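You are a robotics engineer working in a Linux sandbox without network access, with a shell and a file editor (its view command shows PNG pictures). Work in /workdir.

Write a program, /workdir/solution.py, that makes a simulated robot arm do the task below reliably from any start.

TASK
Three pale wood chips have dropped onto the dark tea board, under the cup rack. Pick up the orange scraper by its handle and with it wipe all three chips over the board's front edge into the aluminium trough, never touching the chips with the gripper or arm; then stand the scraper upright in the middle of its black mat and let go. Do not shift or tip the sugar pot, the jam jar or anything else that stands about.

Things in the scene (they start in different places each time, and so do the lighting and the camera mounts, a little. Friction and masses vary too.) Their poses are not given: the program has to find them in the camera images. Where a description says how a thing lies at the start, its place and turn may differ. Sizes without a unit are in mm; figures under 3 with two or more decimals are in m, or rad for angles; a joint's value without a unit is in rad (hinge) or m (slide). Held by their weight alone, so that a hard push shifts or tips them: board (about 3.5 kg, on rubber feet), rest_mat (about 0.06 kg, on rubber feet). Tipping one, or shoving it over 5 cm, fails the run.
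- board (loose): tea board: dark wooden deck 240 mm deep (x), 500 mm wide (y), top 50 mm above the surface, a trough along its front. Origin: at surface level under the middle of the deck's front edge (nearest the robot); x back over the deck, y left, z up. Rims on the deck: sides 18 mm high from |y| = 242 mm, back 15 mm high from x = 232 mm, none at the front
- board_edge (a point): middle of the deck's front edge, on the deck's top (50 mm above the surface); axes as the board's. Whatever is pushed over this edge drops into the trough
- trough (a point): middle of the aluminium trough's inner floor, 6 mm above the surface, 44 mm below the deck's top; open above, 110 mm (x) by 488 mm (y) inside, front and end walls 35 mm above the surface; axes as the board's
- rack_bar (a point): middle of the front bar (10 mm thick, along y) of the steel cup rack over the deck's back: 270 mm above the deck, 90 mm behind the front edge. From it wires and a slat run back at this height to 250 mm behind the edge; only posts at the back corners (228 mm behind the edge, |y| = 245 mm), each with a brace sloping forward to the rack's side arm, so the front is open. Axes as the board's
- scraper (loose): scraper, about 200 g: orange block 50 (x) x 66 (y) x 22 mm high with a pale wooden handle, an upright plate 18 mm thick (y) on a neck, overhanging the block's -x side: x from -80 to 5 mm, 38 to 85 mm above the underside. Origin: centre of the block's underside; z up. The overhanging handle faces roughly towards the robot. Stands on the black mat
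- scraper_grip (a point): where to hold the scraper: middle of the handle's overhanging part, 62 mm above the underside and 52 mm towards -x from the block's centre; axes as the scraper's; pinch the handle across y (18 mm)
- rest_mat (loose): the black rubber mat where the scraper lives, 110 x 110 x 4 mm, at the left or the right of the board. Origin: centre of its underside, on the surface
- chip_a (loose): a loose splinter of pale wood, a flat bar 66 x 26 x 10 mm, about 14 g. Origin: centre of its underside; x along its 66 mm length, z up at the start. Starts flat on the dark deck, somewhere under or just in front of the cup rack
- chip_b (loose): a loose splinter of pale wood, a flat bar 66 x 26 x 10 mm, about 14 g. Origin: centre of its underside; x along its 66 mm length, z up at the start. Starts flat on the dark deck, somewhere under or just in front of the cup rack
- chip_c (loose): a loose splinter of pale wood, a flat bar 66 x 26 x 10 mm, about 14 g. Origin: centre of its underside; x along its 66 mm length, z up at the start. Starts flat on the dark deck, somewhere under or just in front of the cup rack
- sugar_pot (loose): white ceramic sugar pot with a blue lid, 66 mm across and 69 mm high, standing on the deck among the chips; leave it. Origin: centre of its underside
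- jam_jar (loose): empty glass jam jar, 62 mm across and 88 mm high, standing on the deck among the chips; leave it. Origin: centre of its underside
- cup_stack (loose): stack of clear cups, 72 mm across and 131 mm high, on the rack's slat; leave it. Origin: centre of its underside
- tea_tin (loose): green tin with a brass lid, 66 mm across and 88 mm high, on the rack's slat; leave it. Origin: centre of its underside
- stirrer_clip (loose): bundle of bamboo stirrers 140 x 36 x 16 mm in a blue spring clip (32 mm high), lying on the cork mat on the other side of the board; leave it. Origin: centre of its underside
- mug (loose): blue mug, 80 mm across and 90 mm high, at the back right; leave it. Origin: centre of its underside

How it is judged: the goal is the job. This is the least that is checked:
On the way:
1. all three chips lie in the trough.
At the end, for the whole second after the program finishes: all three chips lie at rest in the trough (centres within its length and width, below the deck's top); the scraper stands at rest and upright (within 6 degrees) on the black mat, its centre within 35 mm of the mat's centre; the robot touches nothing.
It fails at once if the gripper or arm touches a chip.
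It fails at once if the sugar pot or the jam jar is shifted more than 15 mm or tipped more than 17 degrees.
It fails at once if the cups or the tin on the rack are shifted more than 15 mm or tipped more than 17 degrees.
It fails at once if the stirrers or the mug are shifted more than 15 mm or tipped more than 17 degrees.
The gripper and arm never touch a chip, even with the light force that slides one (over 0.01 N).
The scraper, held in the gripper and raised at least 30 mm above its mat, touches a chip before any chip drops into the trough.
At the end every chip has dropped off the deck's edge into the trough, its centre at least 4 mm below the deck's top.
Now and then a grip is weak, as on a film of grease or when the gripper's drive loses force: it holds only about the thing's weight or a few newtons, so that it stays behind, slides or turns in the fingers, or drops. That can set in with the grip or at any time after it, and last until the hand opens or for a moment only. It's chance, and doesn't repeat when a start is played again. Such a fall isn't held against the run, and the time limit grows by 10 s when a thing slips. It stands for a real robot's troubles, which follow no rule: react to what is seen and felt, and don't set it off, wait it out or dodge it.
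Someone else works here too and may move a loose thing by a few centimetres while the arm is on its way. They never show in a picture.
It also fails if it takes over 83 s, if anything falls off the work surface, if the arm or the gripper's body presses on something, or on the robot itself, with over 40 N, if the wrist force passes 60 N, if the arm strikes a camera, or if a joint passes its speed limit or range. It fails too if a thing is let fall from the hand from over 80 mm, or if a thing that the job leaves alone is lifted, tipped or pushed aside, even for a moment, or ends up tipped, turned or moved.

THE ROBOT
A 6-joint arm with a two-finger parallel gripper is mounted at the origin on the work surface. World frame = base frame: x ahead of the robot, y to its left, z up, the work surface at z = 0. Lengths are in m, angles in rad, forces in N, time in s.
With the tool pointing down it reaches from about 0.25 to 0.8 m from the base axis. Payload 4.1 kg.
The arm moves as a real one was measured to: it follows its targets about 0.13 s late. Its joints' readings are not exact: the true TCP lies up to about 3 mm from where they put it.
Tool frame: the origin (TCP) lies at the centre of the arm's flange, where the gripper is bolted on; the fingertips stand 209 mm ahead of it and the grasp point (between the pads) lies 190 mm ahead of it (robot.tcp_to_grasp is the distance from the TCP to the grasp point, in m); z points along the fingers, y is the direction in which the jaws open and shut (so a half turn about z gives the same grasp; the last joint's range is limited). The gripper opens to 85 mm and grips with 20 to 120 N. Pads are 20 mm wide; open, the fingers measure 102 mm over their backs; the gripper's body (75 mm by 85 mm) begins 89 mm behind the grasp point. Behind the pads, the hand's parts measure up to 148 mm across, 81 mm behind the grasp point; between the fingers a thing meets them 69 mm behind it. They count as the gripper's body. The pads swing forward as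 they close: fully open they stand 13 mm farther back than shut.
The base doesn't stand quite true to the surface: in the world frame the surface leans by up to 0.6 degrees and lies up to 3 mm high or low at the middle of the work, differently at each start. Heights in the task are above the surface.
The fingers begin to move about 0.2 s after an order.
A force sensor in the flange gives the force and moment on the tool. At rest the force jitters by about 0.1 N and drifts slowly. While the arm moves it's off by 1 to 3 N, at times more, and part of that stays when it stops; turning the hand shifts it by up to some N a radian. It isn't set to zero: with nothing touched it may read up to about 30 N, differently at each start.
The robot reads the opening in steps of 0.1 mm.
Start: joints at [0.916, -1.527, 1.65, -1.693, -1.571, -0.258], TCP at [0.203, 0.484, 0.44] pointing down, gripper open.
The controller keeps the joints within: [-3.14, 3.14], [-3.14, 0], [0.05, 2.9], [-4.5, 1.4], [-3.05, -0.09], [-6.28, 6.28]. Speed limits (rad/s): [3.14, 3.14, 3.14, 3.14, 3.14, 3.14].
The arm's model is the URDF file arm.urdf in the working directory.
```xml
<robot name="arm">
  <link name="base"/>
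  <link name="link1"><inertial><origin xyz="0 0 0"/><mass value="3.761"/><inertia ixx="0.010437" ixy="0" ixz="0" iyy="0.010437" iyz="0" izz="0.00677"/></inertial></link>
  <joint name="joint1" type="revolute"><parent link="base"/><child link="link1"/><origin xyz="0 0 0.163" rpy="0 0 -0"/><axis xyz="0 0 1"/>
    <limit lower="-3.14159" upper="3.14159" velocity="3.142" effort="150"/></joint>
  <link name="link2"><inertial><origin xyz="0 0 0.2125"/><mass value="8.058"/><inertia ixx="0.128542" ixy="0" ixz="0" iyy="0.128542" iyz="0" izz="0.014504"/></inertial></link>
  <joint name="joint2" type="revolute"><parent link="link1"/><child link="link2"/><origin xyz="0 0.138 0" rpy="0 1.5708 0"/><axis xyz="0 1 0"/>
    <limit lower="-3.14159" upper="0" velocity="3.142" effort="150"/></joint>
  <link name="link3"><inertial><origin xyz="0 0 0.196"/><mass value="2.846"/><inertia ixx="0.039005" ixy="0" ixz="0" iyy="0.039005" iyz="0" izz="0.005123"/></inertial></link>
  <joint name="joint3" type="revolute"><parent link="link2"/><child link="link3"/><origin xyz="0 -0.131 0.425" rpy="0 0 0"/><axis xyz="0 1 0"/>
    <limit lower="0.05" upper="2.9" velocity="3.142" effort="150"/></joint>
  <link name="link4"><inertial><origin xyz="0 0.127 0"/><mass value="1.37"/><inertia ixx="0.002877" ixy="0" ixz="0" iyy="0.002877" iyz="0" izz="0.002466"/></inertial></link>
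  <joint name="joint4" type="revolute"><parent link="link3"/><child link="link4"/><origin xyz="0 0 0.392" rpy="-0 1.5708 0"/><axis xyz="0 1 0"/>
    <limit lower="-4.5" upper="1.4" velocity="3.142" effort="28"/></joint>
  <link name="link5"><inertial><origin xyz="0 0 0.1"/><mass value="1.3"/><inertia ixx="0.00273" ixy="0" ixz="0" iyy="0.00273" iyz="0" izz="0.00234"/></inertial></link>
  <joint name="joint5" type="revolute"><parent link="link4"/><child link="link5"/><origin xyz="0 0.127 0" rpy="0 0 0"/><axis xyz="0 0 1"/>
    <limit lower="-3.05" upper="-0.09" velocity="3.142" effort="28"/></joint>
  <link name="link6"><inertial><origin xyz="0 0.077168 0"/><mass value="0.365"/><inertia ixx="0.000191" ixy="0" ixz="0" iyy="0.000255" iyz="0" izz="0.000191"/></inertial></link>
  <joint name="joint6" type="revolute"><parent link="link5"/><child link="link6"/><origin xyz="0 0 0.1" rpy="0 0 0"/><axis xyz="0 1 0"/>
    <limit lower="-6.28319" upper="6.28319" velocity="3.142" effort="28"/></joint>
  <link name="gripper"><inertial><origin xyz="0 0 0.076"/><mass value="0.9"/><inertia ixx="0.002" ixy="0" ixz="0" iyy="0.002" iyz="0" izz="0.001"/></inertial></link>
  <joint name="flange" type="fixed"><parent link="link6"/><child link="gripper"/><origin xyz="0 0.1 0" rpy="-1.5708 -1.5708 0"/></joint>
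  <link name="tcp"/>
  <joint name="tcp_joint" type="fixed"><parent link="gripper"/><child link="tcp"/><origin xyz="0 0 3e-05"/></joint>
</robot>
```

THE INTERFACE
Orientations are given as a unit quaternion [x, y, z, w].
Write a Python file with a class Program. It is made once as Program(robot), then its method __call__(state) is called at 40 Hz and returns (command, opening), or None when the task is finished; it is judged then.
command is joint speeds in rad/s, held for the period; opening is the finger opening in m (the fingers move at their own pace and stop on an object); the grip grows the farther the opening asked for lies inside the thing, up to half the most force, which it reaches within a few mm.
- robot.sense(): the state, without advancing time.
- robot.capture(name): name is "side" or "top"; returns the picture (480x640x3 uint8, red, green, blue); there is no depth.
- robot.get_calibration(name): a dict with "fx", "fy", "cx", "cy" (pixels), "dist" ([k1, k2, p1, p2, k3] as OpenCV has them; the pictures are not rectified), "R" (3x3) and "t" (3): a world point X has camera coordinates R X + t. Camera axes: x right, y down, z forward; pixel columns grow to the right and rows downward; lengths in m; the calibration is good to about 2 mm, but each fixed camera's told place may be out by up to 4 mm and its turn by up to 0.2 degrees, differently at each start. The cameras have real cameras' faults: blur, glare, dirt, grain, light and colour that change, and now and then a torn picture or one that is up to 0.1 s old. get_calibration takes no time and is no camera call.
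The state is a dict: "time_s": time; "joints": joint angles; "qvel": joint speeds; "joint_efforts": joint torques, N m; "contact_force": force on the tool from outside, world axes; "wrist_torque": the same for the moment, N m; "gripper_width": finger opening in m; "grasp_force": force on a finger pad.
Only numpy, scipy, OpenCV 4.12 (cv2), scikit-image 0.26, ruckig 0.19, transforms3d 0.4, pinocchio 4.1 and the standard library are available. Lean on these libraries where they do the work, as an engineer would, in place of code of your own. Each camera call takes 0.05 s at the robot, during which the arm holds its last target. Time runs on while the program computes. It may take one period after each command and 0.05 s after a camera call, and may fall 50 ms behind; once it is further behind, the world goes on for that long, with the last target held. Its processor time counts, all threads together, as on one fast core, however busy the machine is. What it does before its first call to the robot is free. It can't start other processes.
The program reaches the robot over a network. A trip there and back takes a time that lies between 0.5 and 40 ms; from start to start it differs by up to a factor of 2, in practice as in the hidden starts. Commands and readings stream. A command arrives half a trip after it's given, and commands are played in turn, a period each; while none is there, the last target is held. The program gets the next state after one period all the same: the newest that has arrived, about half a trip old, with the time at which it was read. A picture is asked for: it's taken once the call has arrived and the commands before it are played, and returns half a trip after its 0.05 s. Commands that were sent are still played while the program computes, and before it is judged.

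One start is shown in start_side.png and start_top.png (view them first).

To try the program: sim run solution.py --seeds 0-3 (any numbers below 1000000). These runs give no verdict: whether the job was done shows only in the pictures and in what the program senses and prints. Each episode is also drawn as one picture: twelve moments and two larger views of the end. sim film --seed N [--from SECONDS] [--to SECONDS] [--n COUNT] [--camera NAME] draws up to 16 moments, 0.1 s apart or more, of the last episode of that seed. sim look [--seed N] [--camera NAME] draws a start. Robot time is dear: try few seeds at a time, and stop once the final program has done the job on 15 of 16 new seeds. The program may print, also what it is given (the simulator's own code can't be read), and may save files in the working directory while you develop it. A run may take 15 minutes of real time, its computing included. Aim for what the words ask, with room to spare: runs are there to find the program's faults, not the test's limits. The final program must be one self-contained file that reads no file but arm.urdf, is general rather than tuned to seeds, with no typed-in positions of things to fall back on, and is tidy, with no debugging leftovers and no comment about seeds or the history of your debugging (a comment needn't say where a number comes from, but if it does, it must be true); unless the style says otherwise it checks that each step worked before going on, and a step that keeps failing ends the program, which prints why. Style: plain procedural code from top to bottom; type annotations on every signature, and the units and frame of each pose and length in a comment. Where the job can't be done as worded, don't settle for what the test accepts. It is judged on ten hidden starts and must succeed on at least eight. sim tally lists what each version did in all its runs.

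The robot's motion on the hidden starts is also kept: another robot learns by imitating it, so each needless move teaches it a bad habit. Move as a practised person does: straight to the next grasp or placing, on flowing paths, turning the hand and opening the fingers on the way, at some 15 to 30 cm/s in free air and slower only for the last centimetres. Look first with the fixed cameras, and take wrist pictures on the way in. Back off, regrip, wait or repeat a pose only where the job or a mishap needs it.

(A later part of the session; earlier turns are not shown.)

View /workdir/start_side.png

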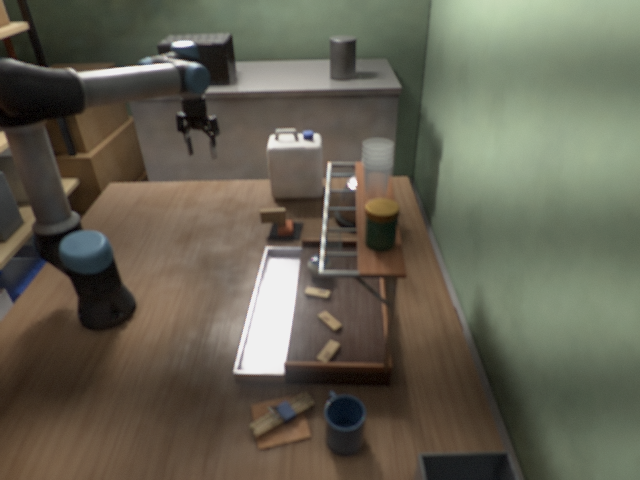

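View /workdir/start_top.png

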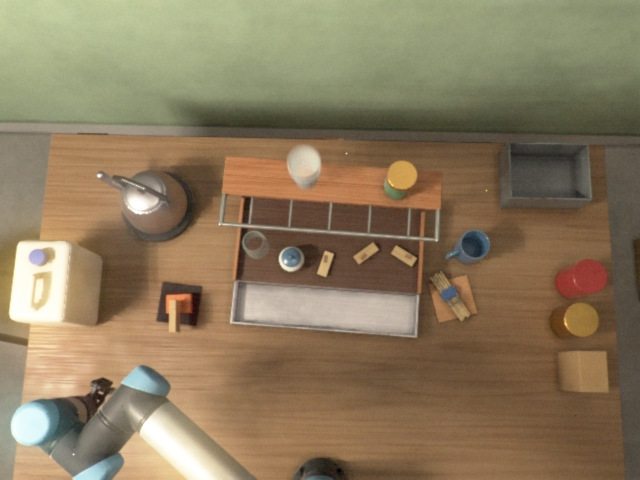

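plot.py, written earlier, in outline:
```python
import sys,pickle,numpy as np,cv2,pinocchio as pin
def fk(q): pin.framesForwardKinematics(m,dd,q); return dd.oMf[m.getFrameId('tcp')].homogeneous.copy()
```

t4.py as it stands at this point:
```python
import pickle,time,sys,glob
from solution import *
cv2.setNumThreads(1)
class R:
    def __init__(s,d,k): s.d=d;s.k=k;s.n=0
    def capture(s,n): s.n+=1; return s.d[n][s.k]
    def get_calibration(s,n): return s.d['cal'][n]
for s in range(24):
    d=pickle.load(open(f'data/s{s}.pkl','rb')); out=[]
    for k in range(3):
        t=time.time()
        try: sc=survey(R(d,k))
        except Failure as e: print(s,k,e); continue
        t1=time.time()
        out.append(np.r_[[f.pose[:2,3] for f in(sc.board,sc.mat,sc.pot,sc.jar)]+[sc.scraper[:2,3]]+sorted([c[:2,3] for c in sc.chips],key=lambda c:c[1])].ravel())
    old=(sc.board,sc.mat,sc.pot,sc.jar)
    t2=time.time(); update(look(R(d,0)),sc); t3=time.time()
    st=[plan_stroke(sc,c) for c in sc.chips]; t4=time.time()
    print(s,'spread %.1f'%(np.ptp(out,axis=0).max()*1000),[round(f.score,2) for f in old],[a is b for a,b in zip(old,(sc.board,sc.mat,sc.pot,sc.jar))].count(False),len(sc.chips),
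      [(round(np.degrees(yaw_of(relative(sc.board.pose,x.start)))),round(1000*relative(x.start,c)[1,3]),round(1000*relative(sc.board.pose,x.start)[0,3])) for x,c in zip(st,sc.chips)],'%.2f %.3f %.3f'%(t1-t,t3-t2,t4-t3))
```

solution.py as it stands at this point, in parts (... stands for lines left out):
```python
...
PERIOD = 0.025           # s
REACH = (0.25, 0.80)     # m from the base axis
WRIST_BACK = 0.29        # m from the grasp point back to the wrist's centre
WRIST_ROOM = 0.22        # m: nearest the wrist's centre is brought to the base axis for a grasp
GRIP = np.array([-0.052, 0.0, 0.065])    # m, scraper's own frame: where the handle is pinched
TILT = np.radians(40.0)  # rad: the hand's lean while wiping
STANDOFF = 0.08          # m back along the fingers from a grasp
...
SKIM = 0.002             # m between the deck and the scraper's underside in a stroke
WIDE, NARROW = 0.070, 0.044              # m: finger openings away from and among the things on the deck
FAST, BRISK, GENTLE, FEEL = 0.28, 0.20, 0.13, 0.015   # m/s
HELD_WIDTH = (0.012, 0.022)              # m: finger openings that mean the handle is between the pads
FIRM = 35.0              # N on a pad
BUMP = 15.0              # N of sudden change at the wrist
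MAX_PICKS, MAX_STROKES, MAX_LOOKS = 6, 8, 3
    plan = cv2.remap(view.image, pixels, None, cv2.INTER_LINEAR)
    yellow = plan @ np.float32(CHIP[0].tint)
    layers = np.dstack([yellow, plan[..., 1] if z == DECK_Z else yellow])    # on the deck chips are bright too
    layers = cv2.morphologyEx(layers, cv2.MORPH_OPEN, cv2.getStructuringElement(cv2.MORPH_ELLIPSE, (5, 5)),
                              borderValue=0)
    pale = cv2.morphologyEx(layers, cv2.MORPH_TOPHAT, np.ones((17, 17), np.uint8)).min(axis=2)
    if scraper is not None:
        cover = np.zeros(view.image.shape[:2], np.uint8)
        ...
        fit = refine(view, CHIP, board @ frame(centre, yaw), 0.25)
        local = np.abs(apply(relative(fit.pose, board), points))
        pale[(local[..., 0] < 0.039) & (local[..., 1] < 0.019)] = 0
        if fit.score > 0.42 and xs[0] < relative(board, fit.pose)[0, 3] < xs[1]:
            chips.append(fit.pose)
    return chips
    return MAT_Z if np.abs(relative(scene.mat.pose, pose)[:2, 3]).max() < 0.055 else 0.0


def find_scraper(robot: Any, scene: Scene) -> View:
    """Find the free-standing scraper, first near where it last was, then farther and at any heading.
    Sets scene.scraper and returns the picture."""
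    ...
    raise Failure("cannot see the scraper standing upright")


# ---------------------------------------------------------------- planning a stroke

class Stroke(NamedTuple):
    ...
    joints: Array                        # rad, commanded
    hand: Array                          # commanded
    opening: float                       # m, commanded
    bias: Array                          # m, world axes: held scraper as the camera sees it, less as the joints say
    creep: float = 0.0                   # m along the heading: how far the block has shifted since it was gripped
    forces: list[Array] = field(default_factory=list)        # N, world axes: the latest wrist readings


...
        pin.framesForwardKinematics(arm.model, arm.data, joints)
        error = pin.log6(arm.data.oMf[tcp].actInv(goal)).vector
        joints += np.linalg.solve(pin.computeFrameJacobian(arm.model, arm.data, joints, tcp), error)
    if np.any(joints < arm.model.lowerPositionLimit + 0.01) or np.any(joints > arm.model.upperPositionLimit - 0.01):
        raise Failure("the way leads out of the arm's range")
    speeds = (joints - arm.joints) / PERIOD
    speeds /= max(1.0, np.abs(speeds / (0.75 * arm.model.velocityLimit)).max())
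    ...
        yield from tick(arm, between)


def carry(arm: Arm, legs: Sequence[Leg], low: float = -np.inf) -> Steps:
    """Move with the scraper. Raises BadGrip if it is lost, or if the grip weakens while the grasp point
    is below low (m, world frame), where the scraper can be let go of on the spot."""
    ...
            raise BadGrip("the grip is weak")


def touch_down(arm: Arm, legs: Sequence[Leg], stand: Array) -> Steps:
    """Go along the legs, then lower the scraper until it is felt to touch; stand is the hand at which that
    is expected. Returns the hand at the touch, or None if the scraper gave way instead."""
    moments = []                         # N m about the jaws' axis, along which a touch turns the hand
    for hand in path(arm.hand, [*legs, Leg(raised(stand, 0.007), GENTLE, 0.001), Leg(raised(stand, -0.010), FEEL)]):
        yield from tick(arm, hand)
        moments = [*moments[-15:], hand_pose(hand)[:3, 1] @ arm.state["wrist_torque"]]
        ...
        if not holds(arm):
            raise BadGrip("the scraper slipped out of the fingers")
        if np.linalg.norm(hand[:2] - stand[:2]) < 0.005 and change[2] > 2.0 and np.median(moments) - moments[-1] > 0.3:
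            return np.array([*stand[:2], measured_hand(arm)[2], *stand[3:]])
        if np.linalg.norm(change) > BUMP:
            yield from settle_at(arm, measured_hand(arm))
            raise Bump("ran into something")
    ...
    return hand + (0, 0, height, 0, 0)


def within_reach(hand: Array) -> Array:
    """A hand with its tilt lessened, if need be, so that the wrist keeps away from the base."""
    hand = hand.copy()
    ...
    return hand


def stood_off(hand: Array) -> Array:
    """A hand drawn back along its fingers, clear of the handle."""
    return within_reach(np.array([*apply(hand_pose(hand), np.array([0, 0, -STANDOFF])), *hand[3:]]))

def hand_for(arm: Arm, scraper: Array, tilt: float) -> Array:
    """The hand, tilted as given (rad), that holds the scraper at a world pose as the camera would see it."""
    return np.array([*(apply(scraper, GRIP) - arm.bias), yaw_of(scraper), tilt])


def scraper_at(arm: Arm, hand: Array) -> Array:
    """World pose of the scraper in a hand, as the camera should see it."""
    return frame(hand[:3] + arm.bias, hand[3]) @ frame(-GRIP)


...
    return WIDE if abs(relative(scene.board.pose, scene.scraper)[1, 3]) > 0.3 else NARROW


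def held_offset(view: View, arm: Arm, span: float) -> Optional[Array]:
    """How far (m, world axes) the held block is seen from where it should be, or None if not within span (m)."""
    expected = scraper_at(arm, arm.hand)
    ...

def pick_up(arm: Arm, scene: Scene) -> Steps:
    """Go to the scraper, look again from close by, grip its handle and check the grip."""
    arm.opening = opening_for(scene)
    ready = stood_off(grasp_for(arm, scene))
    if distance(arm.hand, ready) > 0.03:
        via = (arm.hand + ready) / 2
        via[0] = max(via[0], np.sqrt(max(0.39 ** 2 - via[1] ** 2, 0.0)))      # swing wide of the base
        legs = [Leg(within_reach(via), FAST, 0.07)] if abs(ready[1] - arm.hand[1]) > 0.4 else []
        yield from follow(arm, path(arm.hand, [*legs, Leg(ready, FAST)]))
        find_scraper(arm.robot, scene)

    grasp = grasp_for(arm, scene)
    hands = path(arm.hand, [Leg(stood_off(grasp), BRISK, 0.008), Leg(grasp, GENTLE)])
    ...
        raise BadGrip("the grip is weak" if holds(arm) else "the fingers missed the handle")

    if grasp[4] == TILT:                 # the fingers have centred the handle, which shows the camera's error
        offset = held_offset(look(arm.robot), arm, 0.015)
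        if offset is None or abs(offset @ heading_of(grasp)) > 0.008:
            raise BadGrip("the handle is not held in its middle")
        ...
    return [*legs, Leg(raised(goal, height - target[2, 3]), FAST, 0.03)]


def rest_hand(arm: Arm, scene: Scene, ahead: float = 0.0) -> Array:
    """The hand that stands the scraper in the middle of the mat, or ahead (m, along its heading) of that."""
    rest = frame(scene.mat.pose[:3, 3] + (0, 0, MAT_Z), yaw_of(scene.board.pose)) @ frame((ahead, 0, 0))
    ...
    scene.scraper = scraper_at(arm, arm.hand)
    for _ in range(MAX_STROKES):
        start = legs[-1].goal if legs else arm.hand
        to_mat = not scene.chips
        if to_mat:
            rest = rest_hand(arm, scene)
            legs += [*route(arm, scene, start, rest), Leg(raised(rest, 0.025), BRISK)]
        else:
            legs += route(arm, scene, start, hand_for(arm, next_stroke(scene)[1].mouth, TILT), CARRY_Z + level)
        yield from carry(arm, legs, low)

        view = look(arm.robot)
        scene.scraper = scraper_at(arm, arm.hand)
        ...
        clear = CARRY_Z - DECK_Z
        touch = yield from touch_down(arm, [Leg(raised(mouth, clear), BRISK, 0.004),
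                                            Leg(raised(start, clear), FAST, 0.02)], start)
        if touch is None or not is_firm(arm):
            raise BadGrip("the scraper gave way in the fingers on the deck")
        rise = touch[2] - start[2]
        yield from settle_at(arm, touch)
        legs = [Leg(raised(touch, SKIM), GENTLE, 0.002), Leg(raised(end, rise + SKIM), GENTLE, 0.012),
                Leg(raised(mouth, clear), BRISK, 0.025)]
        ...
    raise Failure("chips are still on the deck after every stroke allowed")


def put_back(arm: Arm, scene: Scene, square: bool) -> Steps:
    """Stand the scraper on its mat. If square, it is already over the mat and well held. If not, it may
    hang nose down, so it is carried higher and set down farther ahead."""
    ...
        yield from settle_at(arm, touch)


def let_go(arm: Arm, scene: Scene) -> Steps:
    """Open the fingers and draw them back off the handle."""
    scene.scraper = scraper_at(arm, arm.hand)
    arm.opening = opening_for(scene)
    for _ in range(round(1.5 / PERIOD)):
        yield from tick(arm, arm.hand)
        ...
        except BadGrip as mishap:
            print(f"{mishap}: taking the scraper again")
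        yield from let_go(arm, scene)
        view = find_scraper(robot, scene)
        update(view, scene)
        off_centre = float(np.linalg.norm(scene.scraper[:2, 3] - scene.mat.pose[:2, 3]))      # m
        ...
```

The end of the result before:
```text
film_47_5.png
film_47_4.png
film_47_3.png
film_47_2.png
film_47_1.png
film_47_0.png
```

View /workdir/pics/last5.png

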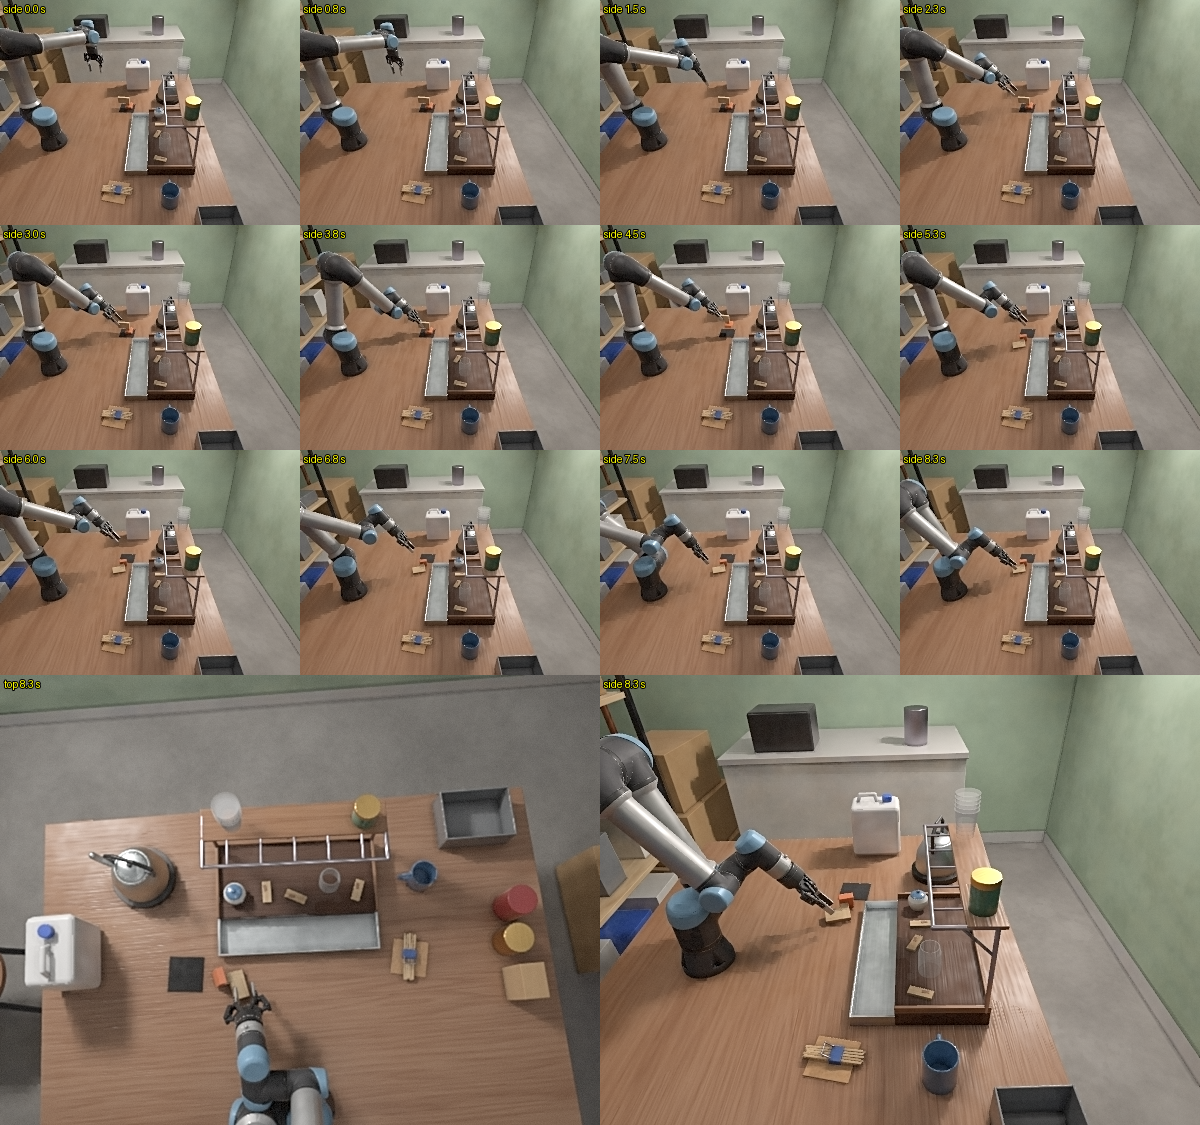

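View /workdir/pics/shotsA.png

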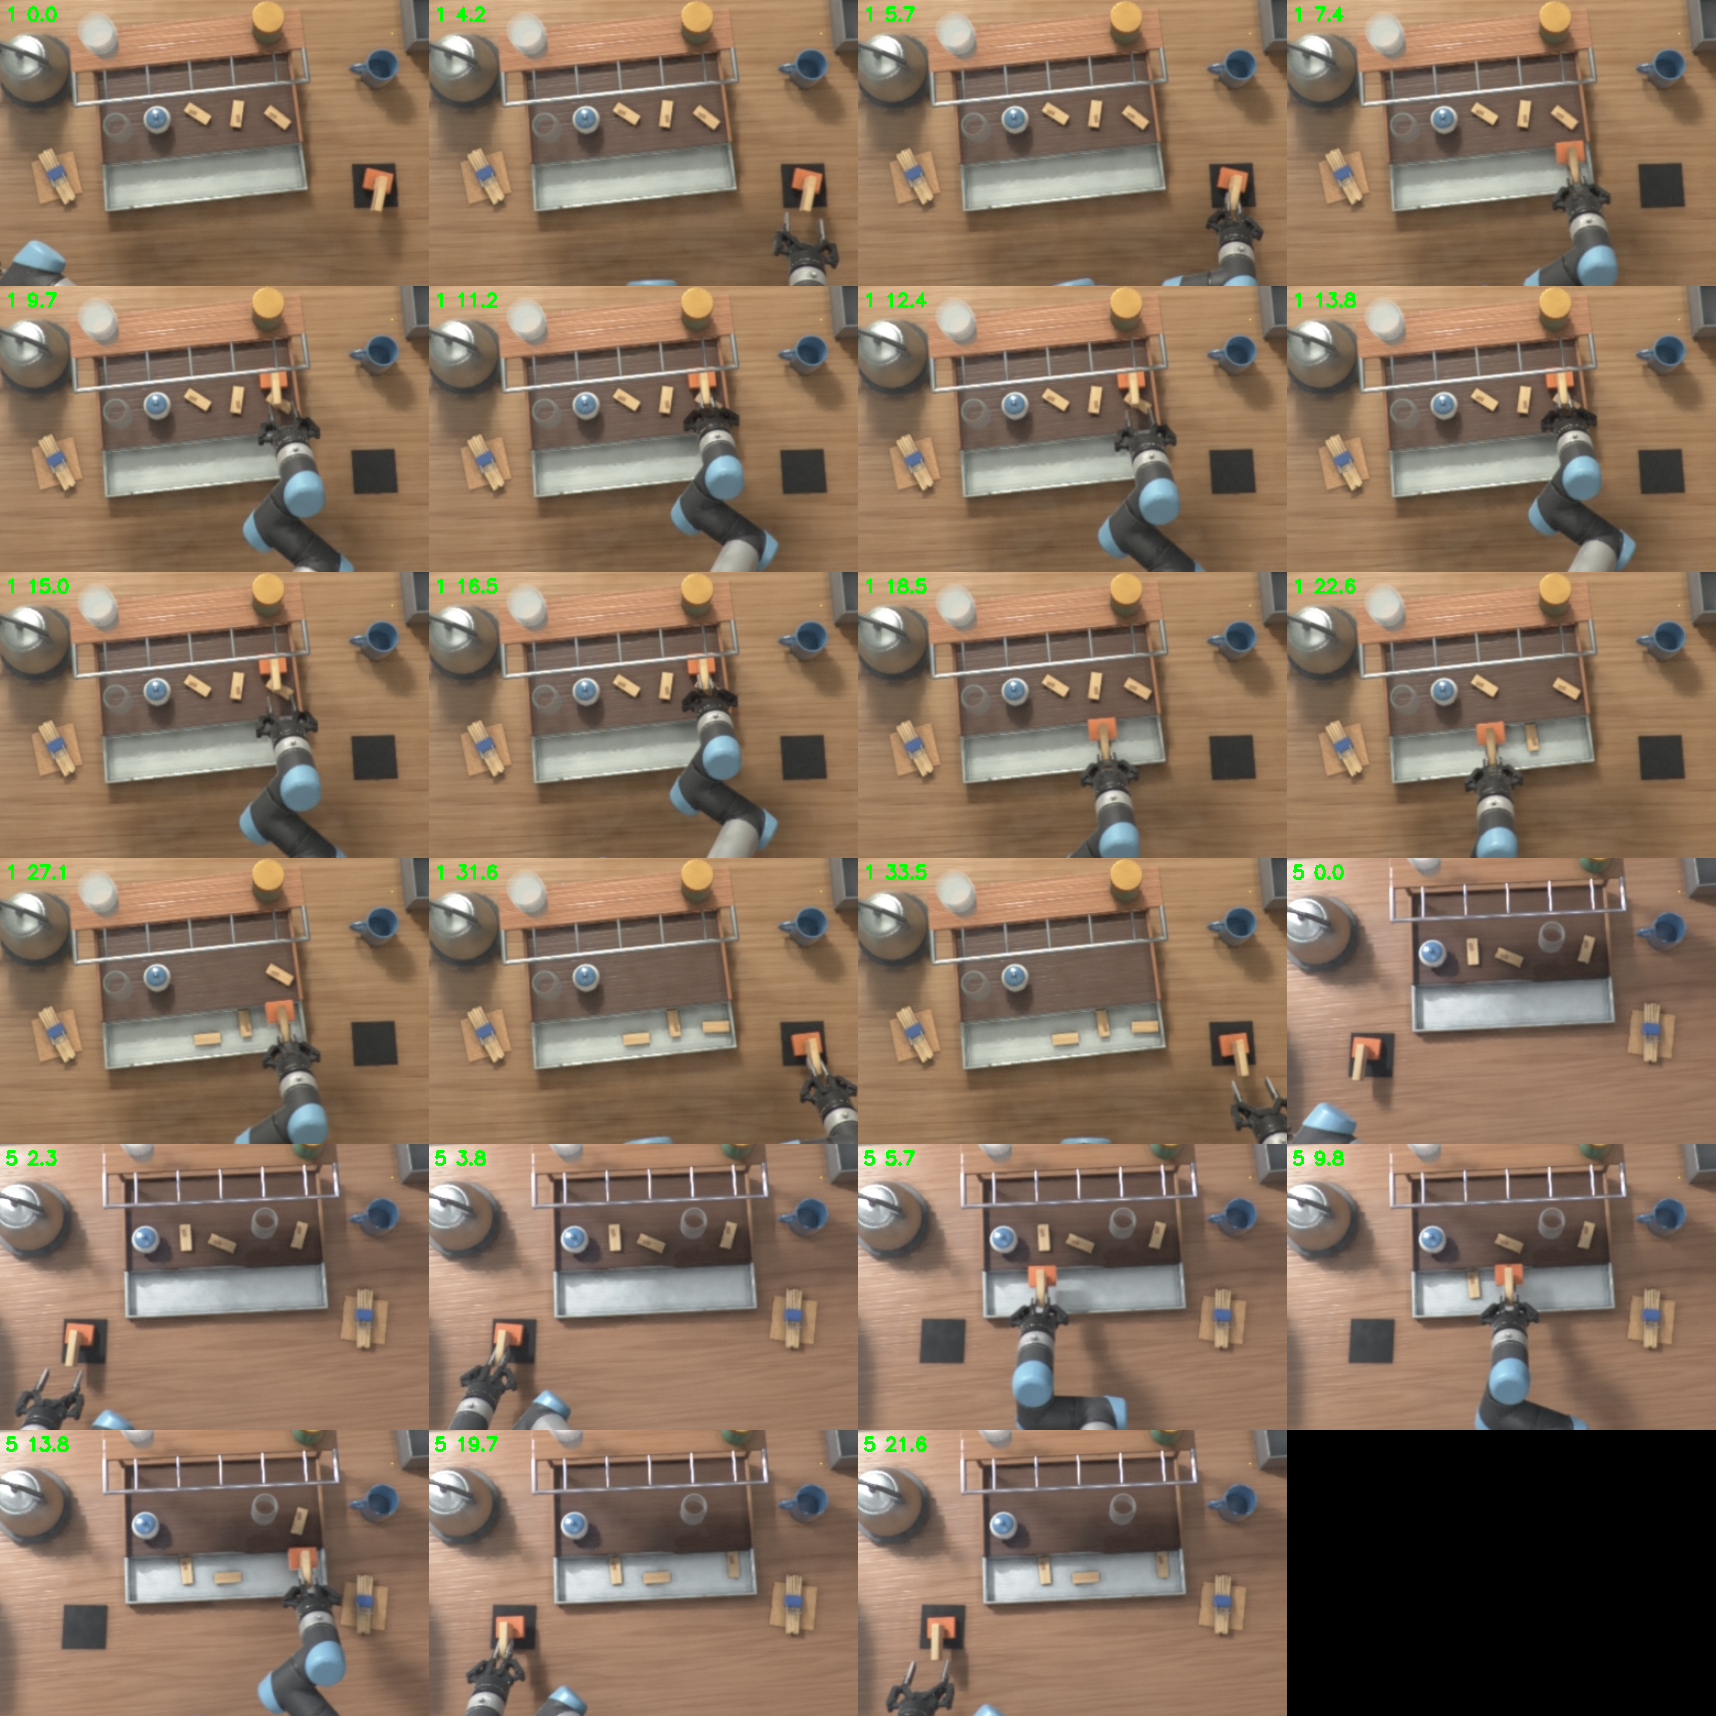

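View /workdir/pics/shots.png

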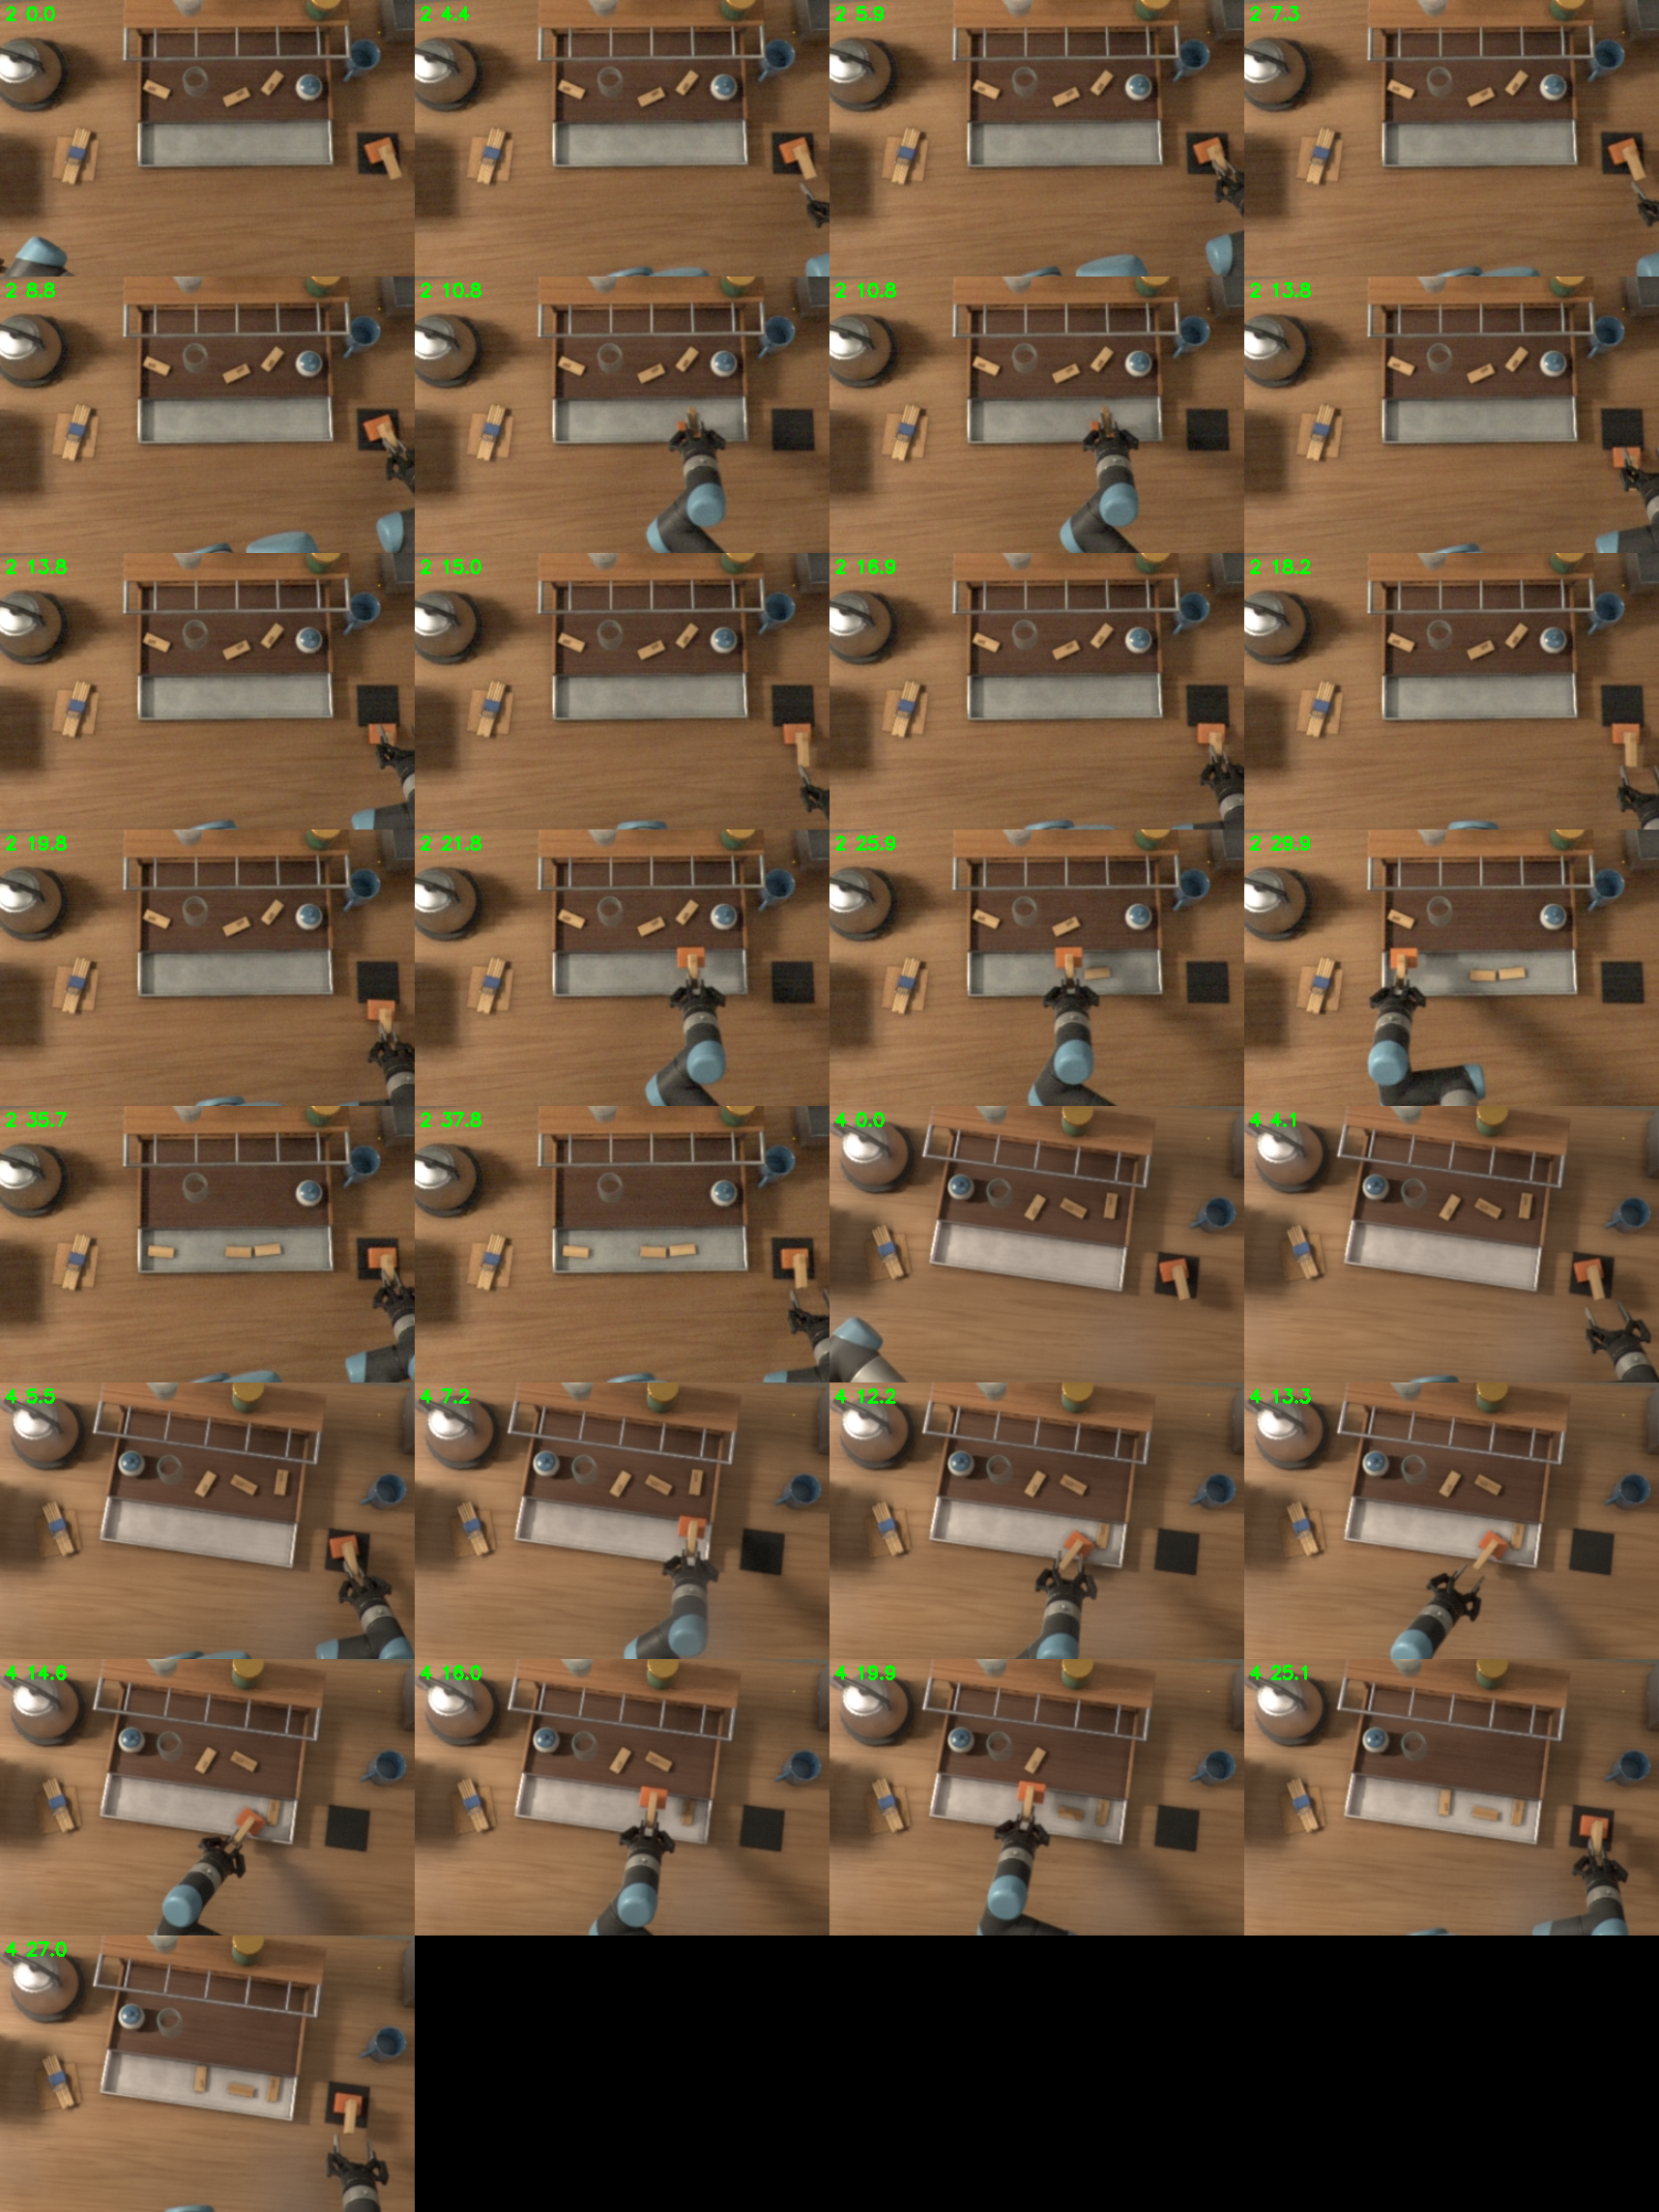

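```bash
cd /workdir; python3 - <<'E'
s=open('solution.py').read()
def rep(a,b):
    global s
    assert s.count(a)==1,a
    s=s.replace(a,b)
def between(a,b,new):
    global s
    i=s.index(a); j=s.index(b,i); s=s[:i]+new+s[j:]
rep('''WRIST_ROOM = 0.22        # m: nearest the wrist's centre is brought to the base axis for a grasp
''','''WRIST_ASIDE, WRIST_LINK = 0.134, 0.100   # m: that centre's offset from the arm's plane, and from joint 4's axis
SHOULDER_Z = 0.163       # m above the base
WRIST_ROOM = 0.17        # m between the axes of joints 2 and 4 that a grasp has to leave
ELBOW_FOLD = 2.80        # rad: beyond this the wrist comes close to the shoulder
''')
rep('''HELD_WIDTH = (0.012, 0.022)              # m: finger openings that mean the handle is between the pads
''','''LOOSE = 0.0178           # m: finger opening at which the handle can pivot between the pads
HELD_WIDTH = (0.012, 0.022)              # m: finger openings that mean the handle is between the pads
''')
rep('''    if np.any(joints < arm.model.lowerPositionLimit + 0.01) or np.any(joints > arm.model.upperPositionLimit - 0.01):
''','''    room = np.minimum(joints - arm.model.lowerPositionLimit, arm.model.upperPositionLimit - joints)
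    if room.min() < 0.01 or joints[2] > ELBOW_FOLD:
''')
between('def within_reach','def stood_off','''def wrist_room(hand: Array) -> float:
    """Distance (m) between the axes of joints 2 and 4 for a hand; zero if it is too near the base axis."""
    pose = hand_pose(hand)
    wrist = apply(pose, np.array([0, 0, -WRIST_BACK]))
    radius = np.hypot(wrist[0], wrist[1])
    if radius < 1.4 * WRIST_ASIDE:
        return 0.0
    plane = frame((0, 0, SHOULDER_Z), np.arctan2(wrist[1], wrist[0]) - np.arcsin(WRIST_ASIDE / radius))
    link = np.cross(pose[:3, 2], plane[:3, 1])
    elbow_end = apply(np.linalg.inv(plane), wrist - WRIST_LINK * link / np.linalg.norm(link))
    return float(np.hypot(elbow_end[0], elbow_end[2]))


def within_reach(hand: Array) -> Array:
    """A hand with its tilt lessened, if need be, so that the wrist keeps away from the shoulder."""
    hand = hand.copy()
    while hand[4] > 0 and wrist_room(hand) < WRIST_ROOM:
        hand[4] = max(hand[4] - 0.02, 0.0)
    return hand


''')
s=s.replace("elbow_end","joint4")
between("    bias: Array  ","    forces: list",'''    bias: Array                          # m, world axes: the hand as the camera sees it, less as the joints say
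    lead: float = 0.0                    # m along the heading: how far ahead of its usual place the held block sits
''')
rep("apply(scraper, GRIP) - arm.bias","apply(scraper, GRIP - (arm.lead, 0, 0)) - arm.bias")
rep("@ frame(-GRIP)","@ frame((arm.lead, 0, 0) - GRIP)")
between("def find_scraper","# ---------------------------------------------------------------- planning",'''def find_scraper(view: View, scene: Scene) -> Fit:
    """Find the free-standing scraper, first near where it last was, then farther and at any heading."""
    guess = frame((*scene.scraper[:2, 3], support(scene, scene.scraper)), yaw_of(scene.scraper))
    fit = locate(view, SCRAPER, turned(guess, 0.4, 0.2), grid(0.044, 0.044, 0.004), 0.12)
    if fit.score < 0.4:
        fit = max(fit, locate(view, SCRAPER, turned(guess, 3.0, 0.3), grid(0.14, 0.14, 0.005), 0.15), key=score_of)
    drop = support(scene, fit.pose) - fit.pose[2, 3]
    if abs(drop) > 0.002:
        fit = locate(view, SCRAPER, [shifted(fit.pose, (0, 0, drop, 0))], grid(0.02, 0.02, 0.004), 0.12)
    return fit


''')
rep('''def held_offset(''','''def look_for_scraper(arm: Arm, scene: Scene) -> Steps:
    """Set scene.scraper from a new picture, which is returned. Moves the hand aside if it may be in the way."""
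    for attempt in range(MAX_LOOKS):
        if attempt == MAX_LOOKS - 1 and relative(scene.board.pose, hand_pose(arm.hand))[0, 3] < 0.0:
            aside = arm.hand + (0, -np.copysign(0.14, arm.hand[1]), 0.03, 0, 0)
            yield from follow(arm, path(arm.hand, [Leg(within_reach(aside), FAST)]))
        view = look(arm.robot)
        fit = find_scraper(view, scene)
        if fit.score > SEEN:
            scene.scraper = fit.pose
            return view
    raise Failure("cannot see the scraper standing upright")


def held_offset(''')
rep("        find_scraper(arm.robot, scene)\n","        yield from look_for_scraper(arm, scene)\n")
rep("view = find_scraper(robot, scene)","view = yield from look_for_scraper(arm, scene)")
rep('''    arm.opening = opening_for(scene)
    ready =''','''    arm.opening, arm.lead = opening_for(scene), 0.0
    ready =''')
between("        offset = held_offset(look(arm.robot), arm, 0.015)","def rest_hand",'''        offset = held_offset(look(arm.robot), arm, 0.018)
        if offset is None or abs(offset @ heading_of(grasp)) > 0.014:
            raise BadGrip("the handle is not held in its middle")
        arm.lead = float(offset @ heading_of(grasp))
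        arm.bias = arm.bias + offset - arm.lead * heading_of(grasp)


def still_square(arm: Arm, view: View) -> bool:
    """Whether the scraper still sits in the fingers as last seen. Turning or sliding in them shows as a
    shift along the heading; a picture that puts this in doubt is checked with another."""
    for attempt in range(2):
        offset = held_offset(look(arm.robot) if attempt else view, arm, 0.021)
        if offset is not None and abs(offset @ heading_of(arm.hand)) < 0.007:
            arm.lead += float(offset @ heading_of(arm.hand))
            return is_firm(arm) and abs(arm.lead) < 0.018
    return False


def way_out(arm: Arm, scene: Scene, start: Array, height: float) -> list[Leg]:
    """Legs that lift the scraper from a hand to height (m above the surface) and draw it into the aisle."""
    source = relative(scene.board.pose, scraper_at(arm, start))
    over_board = abs(source[1, 3]) < 0.3
    legs = [Leg(raised(start, height - source[2, 3]), BRISK, 0.012 if over_board else 0.035)]
    depth = source[0, 3] - aisle_x(scene)                    # m
    if depth > 0.005:
        slant = np.tan(np.clip(yaw_of(source), -0.8, 0.8)) if over_board else 0.0
        back = scene.board.pose[:3, :3] @ (-depth, -depth * slant, 0.0)
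        legs.append(Leg(legs[0].goal + (*back, 0, 0), BRISK, 0.012 if over_board else 0.03))
    return legs


def route(arm: Arm, scene: Scene, start: Array, goal: Array, height: float) -> list[Leg]:
    """Legs that take the scraper from one hand, along the aisle, to height (m above the surface) over another."""
    legs = way_out(arm, scene, start, height)
    target = relative(scene.board.pose, scraper_at(arm, goal))
    above = raised(goal, height - target[2, 3])
    depth = target[0, 3] - aisle_x(scene)                    # m
    if depth > 0.005:
        legs.append(Leg(above - (*(depth * scene.board.pose[:3, 0]), 0, 0), FAST, 0.03))
    return [*legs, Leg(above, FAST, 0.03)]


''')
between("def carry(","def touch_down",'''def carry(arm: Arm, legs: Sequence[Leg], low: float) -> Steps:
    """Move with the scraper; returns whether the grip stayed firm, and stops if not. Raises BadGrip if it is
    lost, or weakens with the grasp point below low (m, world frame), where it can be let go of on the spot."""
    for hand in path(arm.hand, legs):
        yield from follow(arm, [hand])
        if not holds(arm):
            raise BadGrip("the scraper slipped out of the fingers")
        if not is_firm(arm):
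            if hand[2] < low:
                raise BadGrip("the grip is weak")
            return False
    return True


''')
rep('''        to_mat = not scene.chips
        if to_mat:
            rest = rest_hand(arm, scene)
            legs += [*route(arm, scene, start, rest), Leg(raised(rest, 0.025), BRISK)]
        else:
            legs += route(arm, scene, start, hand_for(arm, next_stroke(scene)[1].mouth, TILT), CARRY_Z + level)
        yield from carry(arm, legs, low)
''','''        on_deck = support(scene, scene.scraper) == DECK_Z
        to_mat = not scene.chips and not on_deck
        if on_deck:                      # taken up again there, where it may hide a chip
            legs += way_out(arm, scene, start, CARRY_Z)
        elif to_mat:
            rest = rest_hand(arm, scene)
            legs += [*route(arm, scene, start, rest, CARRY_Z + level), Leg(raised(rest, 0.025), BRISK)]
        else:
            legs += route(arm, scene, start, hand_for(arm, next_stroke(scene)[1].mouth, TILT), CARRY_Z + level)
        if not (yield from carry(arm, legs, low)):
            return False
''')
rep('''        if touch is None or not is_firm(arm):
            raise BadGrip("the scraper gave way in the fingers on the deck")
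        rise = touch[2] - start[2]
        yield from settle_at(arm, touch)
''','''        if touch is None or not is_firm(arm):
            raise BadGrip("the scraper gave way in the fingers on the deck")
        rise = touch[2] - start[2]
''')
rep('''            return np.array([*stand[:2], measured_hand(arm)[2], *stand[3:]])
''','''            yield from settle_at(arm, np.array([*stand[:2], measured_hand(arm)[2], *stand[3:]]))
            return arm.hand
''')
between("def put_back","def let_go",'''def lay_down(arm: Arm, rise: float) -> Steps:
    """Level a scraper that has touched down nose first, rise (m) early: ease the grip and swing the
    handle back and down about the block's far edge."""
    spoke = np.hypot(BLOCK_X - GRIP[0], GRIP[2])             # m from that edge to the grasp point
    leans = np.linspace(np.arccos(min((GRIP[2] + rise) / spoke, 1.0)), np.arccos((GRIP[2] + 0.006) / spoke), 4)
    edge = arm.hand[:3] + spoke * (np.sin(leans[0]) * heading_of(arm.hand) - (0, 0, np.cos(leans[0])))
    arc = [edge - spoke * (np.sin(lean) * heading_of(arm.hand) - (0, 0, np.cos(lean))) for lean in leans[1:]]
    arm.opening = LOOSE
    for _ in range(round(0.2 / PERIOD)):                     # the fingers start late
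        yield from tick(arm, arm.hand)
    yield from follow(arm, path(arm.hand, [Leg(np.array([*point, *arm.hand[3:]]), 0.08, 0.006) for point in arc]))


def put_back(arm: Arm, scene: Scene, square: bool) -> Steps:
    """Stand the scraper on its mat. If square, it is already over the mat and well held. If not, it may
    hang nose down, so it is carried higher and set down farther ahead."""
    rest = rest_hand(arm, scene, 0.0 if square else 0.03)
    if np.linalg.norm(rest[:2] - arm.hand[:2]) > 0.06:
        legs = route(arm, scene, arm.hand, rest, CARRY_Z + 0.015)
    else:
        legs = [Leg(np.array([*rest[:2], arm.hand[2], *rest[3:]]), BRISK, 0.005)]
    if not square:
        legs.append(Leg(raised(rest, 0.042), BRISK, 0.003))
    touch = yield from touch_down(arm, legs, rest, GENTLE if square else 0.04)
    if touch is not None and touch[2] - rest[2] > 0.018:
        yield from lay_down(arm, touch[2] - rest[2])


''')
rep('''def touch_down(arm: Arm, legs: Sequence[Leg], stand: Array) -> Steps:
    """Go along the legs, then lower the scraper until it is felt to touch; stand is the hand at which that
    is expected. Returns the hand at the touch, or None if the scraper gave way instead."""''','''def touch_down(arm: Arm, legs: Sequence[Leg], stand: Array, speed: float = GENTLE) -> Steps:
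    """Go along the legs, then lower the scraper at speed (m/s), and slowly at the last, until it is felt to touch.
    stand is the hand at which that is expected. Returns the hand at the touch, or None if the scraper gave way."""''')
rep("Leg(raised(stand, 0.007), GENTLE, 0.001)","Leg(raised(stand, 0.007), speed, 0.001)")
# chips
rep('''    layers = cv2.morphologyEx(layers, cv2.MORPH_OPEN, cv2.getStructuringElement(cv2.MORPH_ELLIPSE, (5, 5)),
                              borderValue=0)
''','''    layers = cv2.morphologyEx(layers, cv2.MORPH_CLOSE, np.ones((7, 1), np.uint8))            # bridges the rack's bar
    layers = cv2.morphologyEx(layers, cv2.MORPH_OPEN, np.ones((3, 3), np.uint8), borderValue=0)
''')
rep("if fit.score > 0.42 and","if fit.score > (0.42 if z == DECK_Z else 0.2) and")
open('solution.py','w').write(s)
E
cat > t5.py <<'E'
from plot import *
import solution as S, glob
np.set_printoptions(precision=3,suppress=True,linewidth=200)
class R:
    def __init__(s,d): s.d=d
    def capture(s,n): return s.d['pics'][0][2]
    def get_calibration(s,n): return s.d['cal'][n]
for s in range(14):
    d=load(s); sc=S.survey(R(d)); i=d['joints'][:,2].argmax(); q3=d['joints'][i,2]
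    T=d['T'][i]; z=T[:3,2]; h=np.array([*d['p'][i],np.arctan2(z[1],z[0]),np.arccos(-z[2])])
    v=S.make_view(d['pics'][-1][2],d['cal']['top'])
    print(s,'board x %.3f q3max %.3f room %.3f true %.3f'%(sc.board.pose[0,3],q3,S.wrist_room(h),np.sqrt(.425**2+.392**2+2*.425*.392*np.cos(q3))),'trough',len(S.find_chips(v,sc.board.pose,(S.TROUGH_X,0),S.TROUGH_Z)),'empty trough',len(S.find_chips(S.make_view(d['pics'][0][2],d['cal']['top']),sc.board.pose,(S.TROUGH_X,0),S.TROUGH_Z)),'deck',len(S.chips_on_deck(v,sc.board.pose)))
    # synthetic chips, drawn under the rack's bar
    base=d['pics'][-1][2]; c=d['cal']['top']; B=sc.board.pose; rng=np.random.default_rng(s); miss=[];err=[]
    u,w=S.project(c,S.apply(sc.chips[0],np.array([.02,0,.01]))).round().astype(int); col=d['pics'][0][2][w,u]*base.mean()/d['pics'][0][2].mean()
    for k in range(25):
        y=S.relative(B,sc.chips[k%3])[1,3]; x=rng.uniform(.01,.2); P=B@S.frame((x,y,.05),rng.uniform(0,3.14))
        m=np.zeros((480*4,640*4),np.uint8)
        def fill(pts,val): cv2.fillConvexPoly(m,cv2.convexHull(np.int32((S.project(c,pts)+.5)*4)),val)
        fill(S.apply(P,S.CHIP[0].corners),255); fill(S.apply(B,S.BOARD[1].corners),0)
        for yy in(-.18,-.09,0,.09,.18): fill(S.apply(B,S.box((.09,.16),(yy-.003,yy+.003),(.32,))),0)
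        a=cv2.GaussianBlur(cv2.resize(m,(640,480),interpolation=cv2.INTER_AREA)/255.,(0,0),.7)[...,None]
        r=S.chips_on_deck(S.make_view(base*(1-a)+col*a,c),B)
        if len(r)!=1: miss.append((round(x,3),len(r)))
        else: err.append(np.linalg.norm((r[0]-P)[:2,3]))
    print('    synthetic misses',miss,'max err %.1f'%(1000*max(err)))
E
OMP_NUM_THREADS=1 python3 t5.py; OMP_NUM_THREADS=1 python3 t4.py | cut -c1-60
```

```text
0 board x 0.526 q3max 2.689 room 0.186 true 0.186 trough 2 empty trough 0 deck 0
    synthetic misses [(0.015, 0)] max err 22.3
1 board x 0.507 q3max 2.686 room 0.187 true 0.187 trough 3 empty trough 0 deck 0
    synthetic misses [] max err 12.2
2 board x 0.574 q3max 2.593 room 0.223 true 0.223 trough 3 empty trough 0 deck 0
    synthetic misses [(0.168, 0)] max err 6.1
3 board x 0.577 q3max 2.561 room 0.236 true 0.236 trough 2 empty trough 0 deck 0
    synthetic misses [] max err 5.3
4 board x 0.559 q3max 2.719 room 0.175 true 0.175 trough 3 empty trough 0 deck 0
    synthetic misses [] max err 13.6
5 board x 0.573 q3max 2.663 room 0.196 true 0.196 trough 3 empty trough 0 deck 0
    synthetic misses [(0.163, 0), (0.013, 0)] max err 12.5
6 board x 0.572 q3max 2.561 room 0.236 true 0.236 trough 3 empty trough 0 deck 0
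    synthetic misses [] max err 4.1
7 board x 0.590 q3max 2.515 room 0.254 true 0.254 trough 2 empty trough 0 deck 0
    synthetic misses [] max err 5.0
8 board x 0.508 q3max 2.691 room 0.185 true 0.186 trough 3 empty trough 0 deck 0
    synthetic misses [(0.013, 0)] max err 6.2
9 board x 0.591 q3max 2.535 room 0.246 true 0.246 trough 3 empty trough 0 deck 0
    synthetic misses [] max err 11.1
10 board x 0.567 q3max 2.605 room 0.219 true 0.219 trough 3 empty trough 0 deck 0
    synthetic misses [] max err 12.4
11 board x 0.584 q3max 2.604 room 0.219 true 0.219 trough 2 empty trough 0 deck 0
    synthetic misses [(0.016, 0)] max err 2.7
12 board x 0.555 q3max 2.583 room 0.227 true 0.227 trough 3 empty trough 0 deck 0
    synthetic misses [(0.014, 0)] max err 14.9
13 board x 0.607 q3max 2.483 room 0.266 true 0.266 trough 3 empty trough 0 deck 0
    synthetic misses [] max err 8.1
0 spread 0.5 [0.72, 0.7, 0.77, 0.47] 0 3 [(0, 10, 167), (0, 
1 spread 0.5 [0.71, 0.73, 0.77, 0.47] 0 3 [(0, -2, 134), (0,
2 spread 0.6 [0.68, 0.63, 0.74, 0.53] 0 3 [(0, 6, 145), (0, 
3 spread 0.4 [0.74, 0.73, 0.75, 0.53] 0 3 [(0, 4, 160), (0, 
4 spread 0.6 [0.7, 0.67, 0.73, 0.51] 0 3 [(0, 2, 135), (0, -
5 spread 0.5 [0.72, 0.73, 0.79, 0.59] 0 3 [(0, 0, 142), (0, 
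6 spread 0.9 [0.68, 0.61, 0.76, 0.59] 0 3 [(0, 10, 118), (0,
7 spread 0.5 [0.72, 0.69, 0.76, 0.54] 0 3 [(0, 0, 119), (0, 
8 spread 0.5 [0.74, 0.69, 0.76, 0.6] 0 3 [(0, 0, 141), (0, 0
9 spread 1.1 [0.72, 0.71, 0.79, 0.67] 0 3 [(0, -4, 129), (0,
10 spread 0.4 [0.74, 0.73, 0.77, 0.57] 0 3 [(0, -6, 163), (0
11 spread 5.4 [0.71, 0.72, 0.72, 0.52] 0 3 [(0, 0, 139), (0,
12 spread 0.4 [0.68, 0.78, 0.75, 0.44] 0 3 [(0, 4, 138), (0,
13 spread 0.9 [0.68, 0.69, 0.72, 0.51] 0 3 [(0, 2, 142), (0,
14 spread 0.7 [0.67, 0.71, 0.73, 0.57] 0 3 [(0, 6, 125), (0,
15 spread 0.5 [0.76, 0.74, 0.7, 0.56] 0 3 [(0, 0, 135), (0, 
16 spread 0.7 [0.75, 0.72, 0.76, 0.54] 0 3 [(0, 0, 154), (0,
17 spread 0.5 [0.66, 0.78, 0.79, 0.56] 0 3 [(0, 0, 138), (0,
18 spread 0.5 [0.72, 0.74, 0.78, 0.6] 0 3 [(0, 0, 133), (0, 
19 spread 0.3 [0.73, 0.7, 0.74, 0.45] 0 3 [(0, 0, 148), (0, 
20 spread 0.6 [0.77, 0.72, 0.77, 0.54] 0 3 [(0, -4, 155), (0
21 spread 0.5 [0.68, 0.75, 0.77, 0.54] 0 3 [(0, 0, 131), (0,
22 spread 1.7 [0.66, 0.76, 0.76, 0.6] 0 3 [(0, -6, 128), (0,
23 spread 0.5 [0.73, 0.48, 0.73, 0.51] 0 3 [(0, 0, 167), (0,
```

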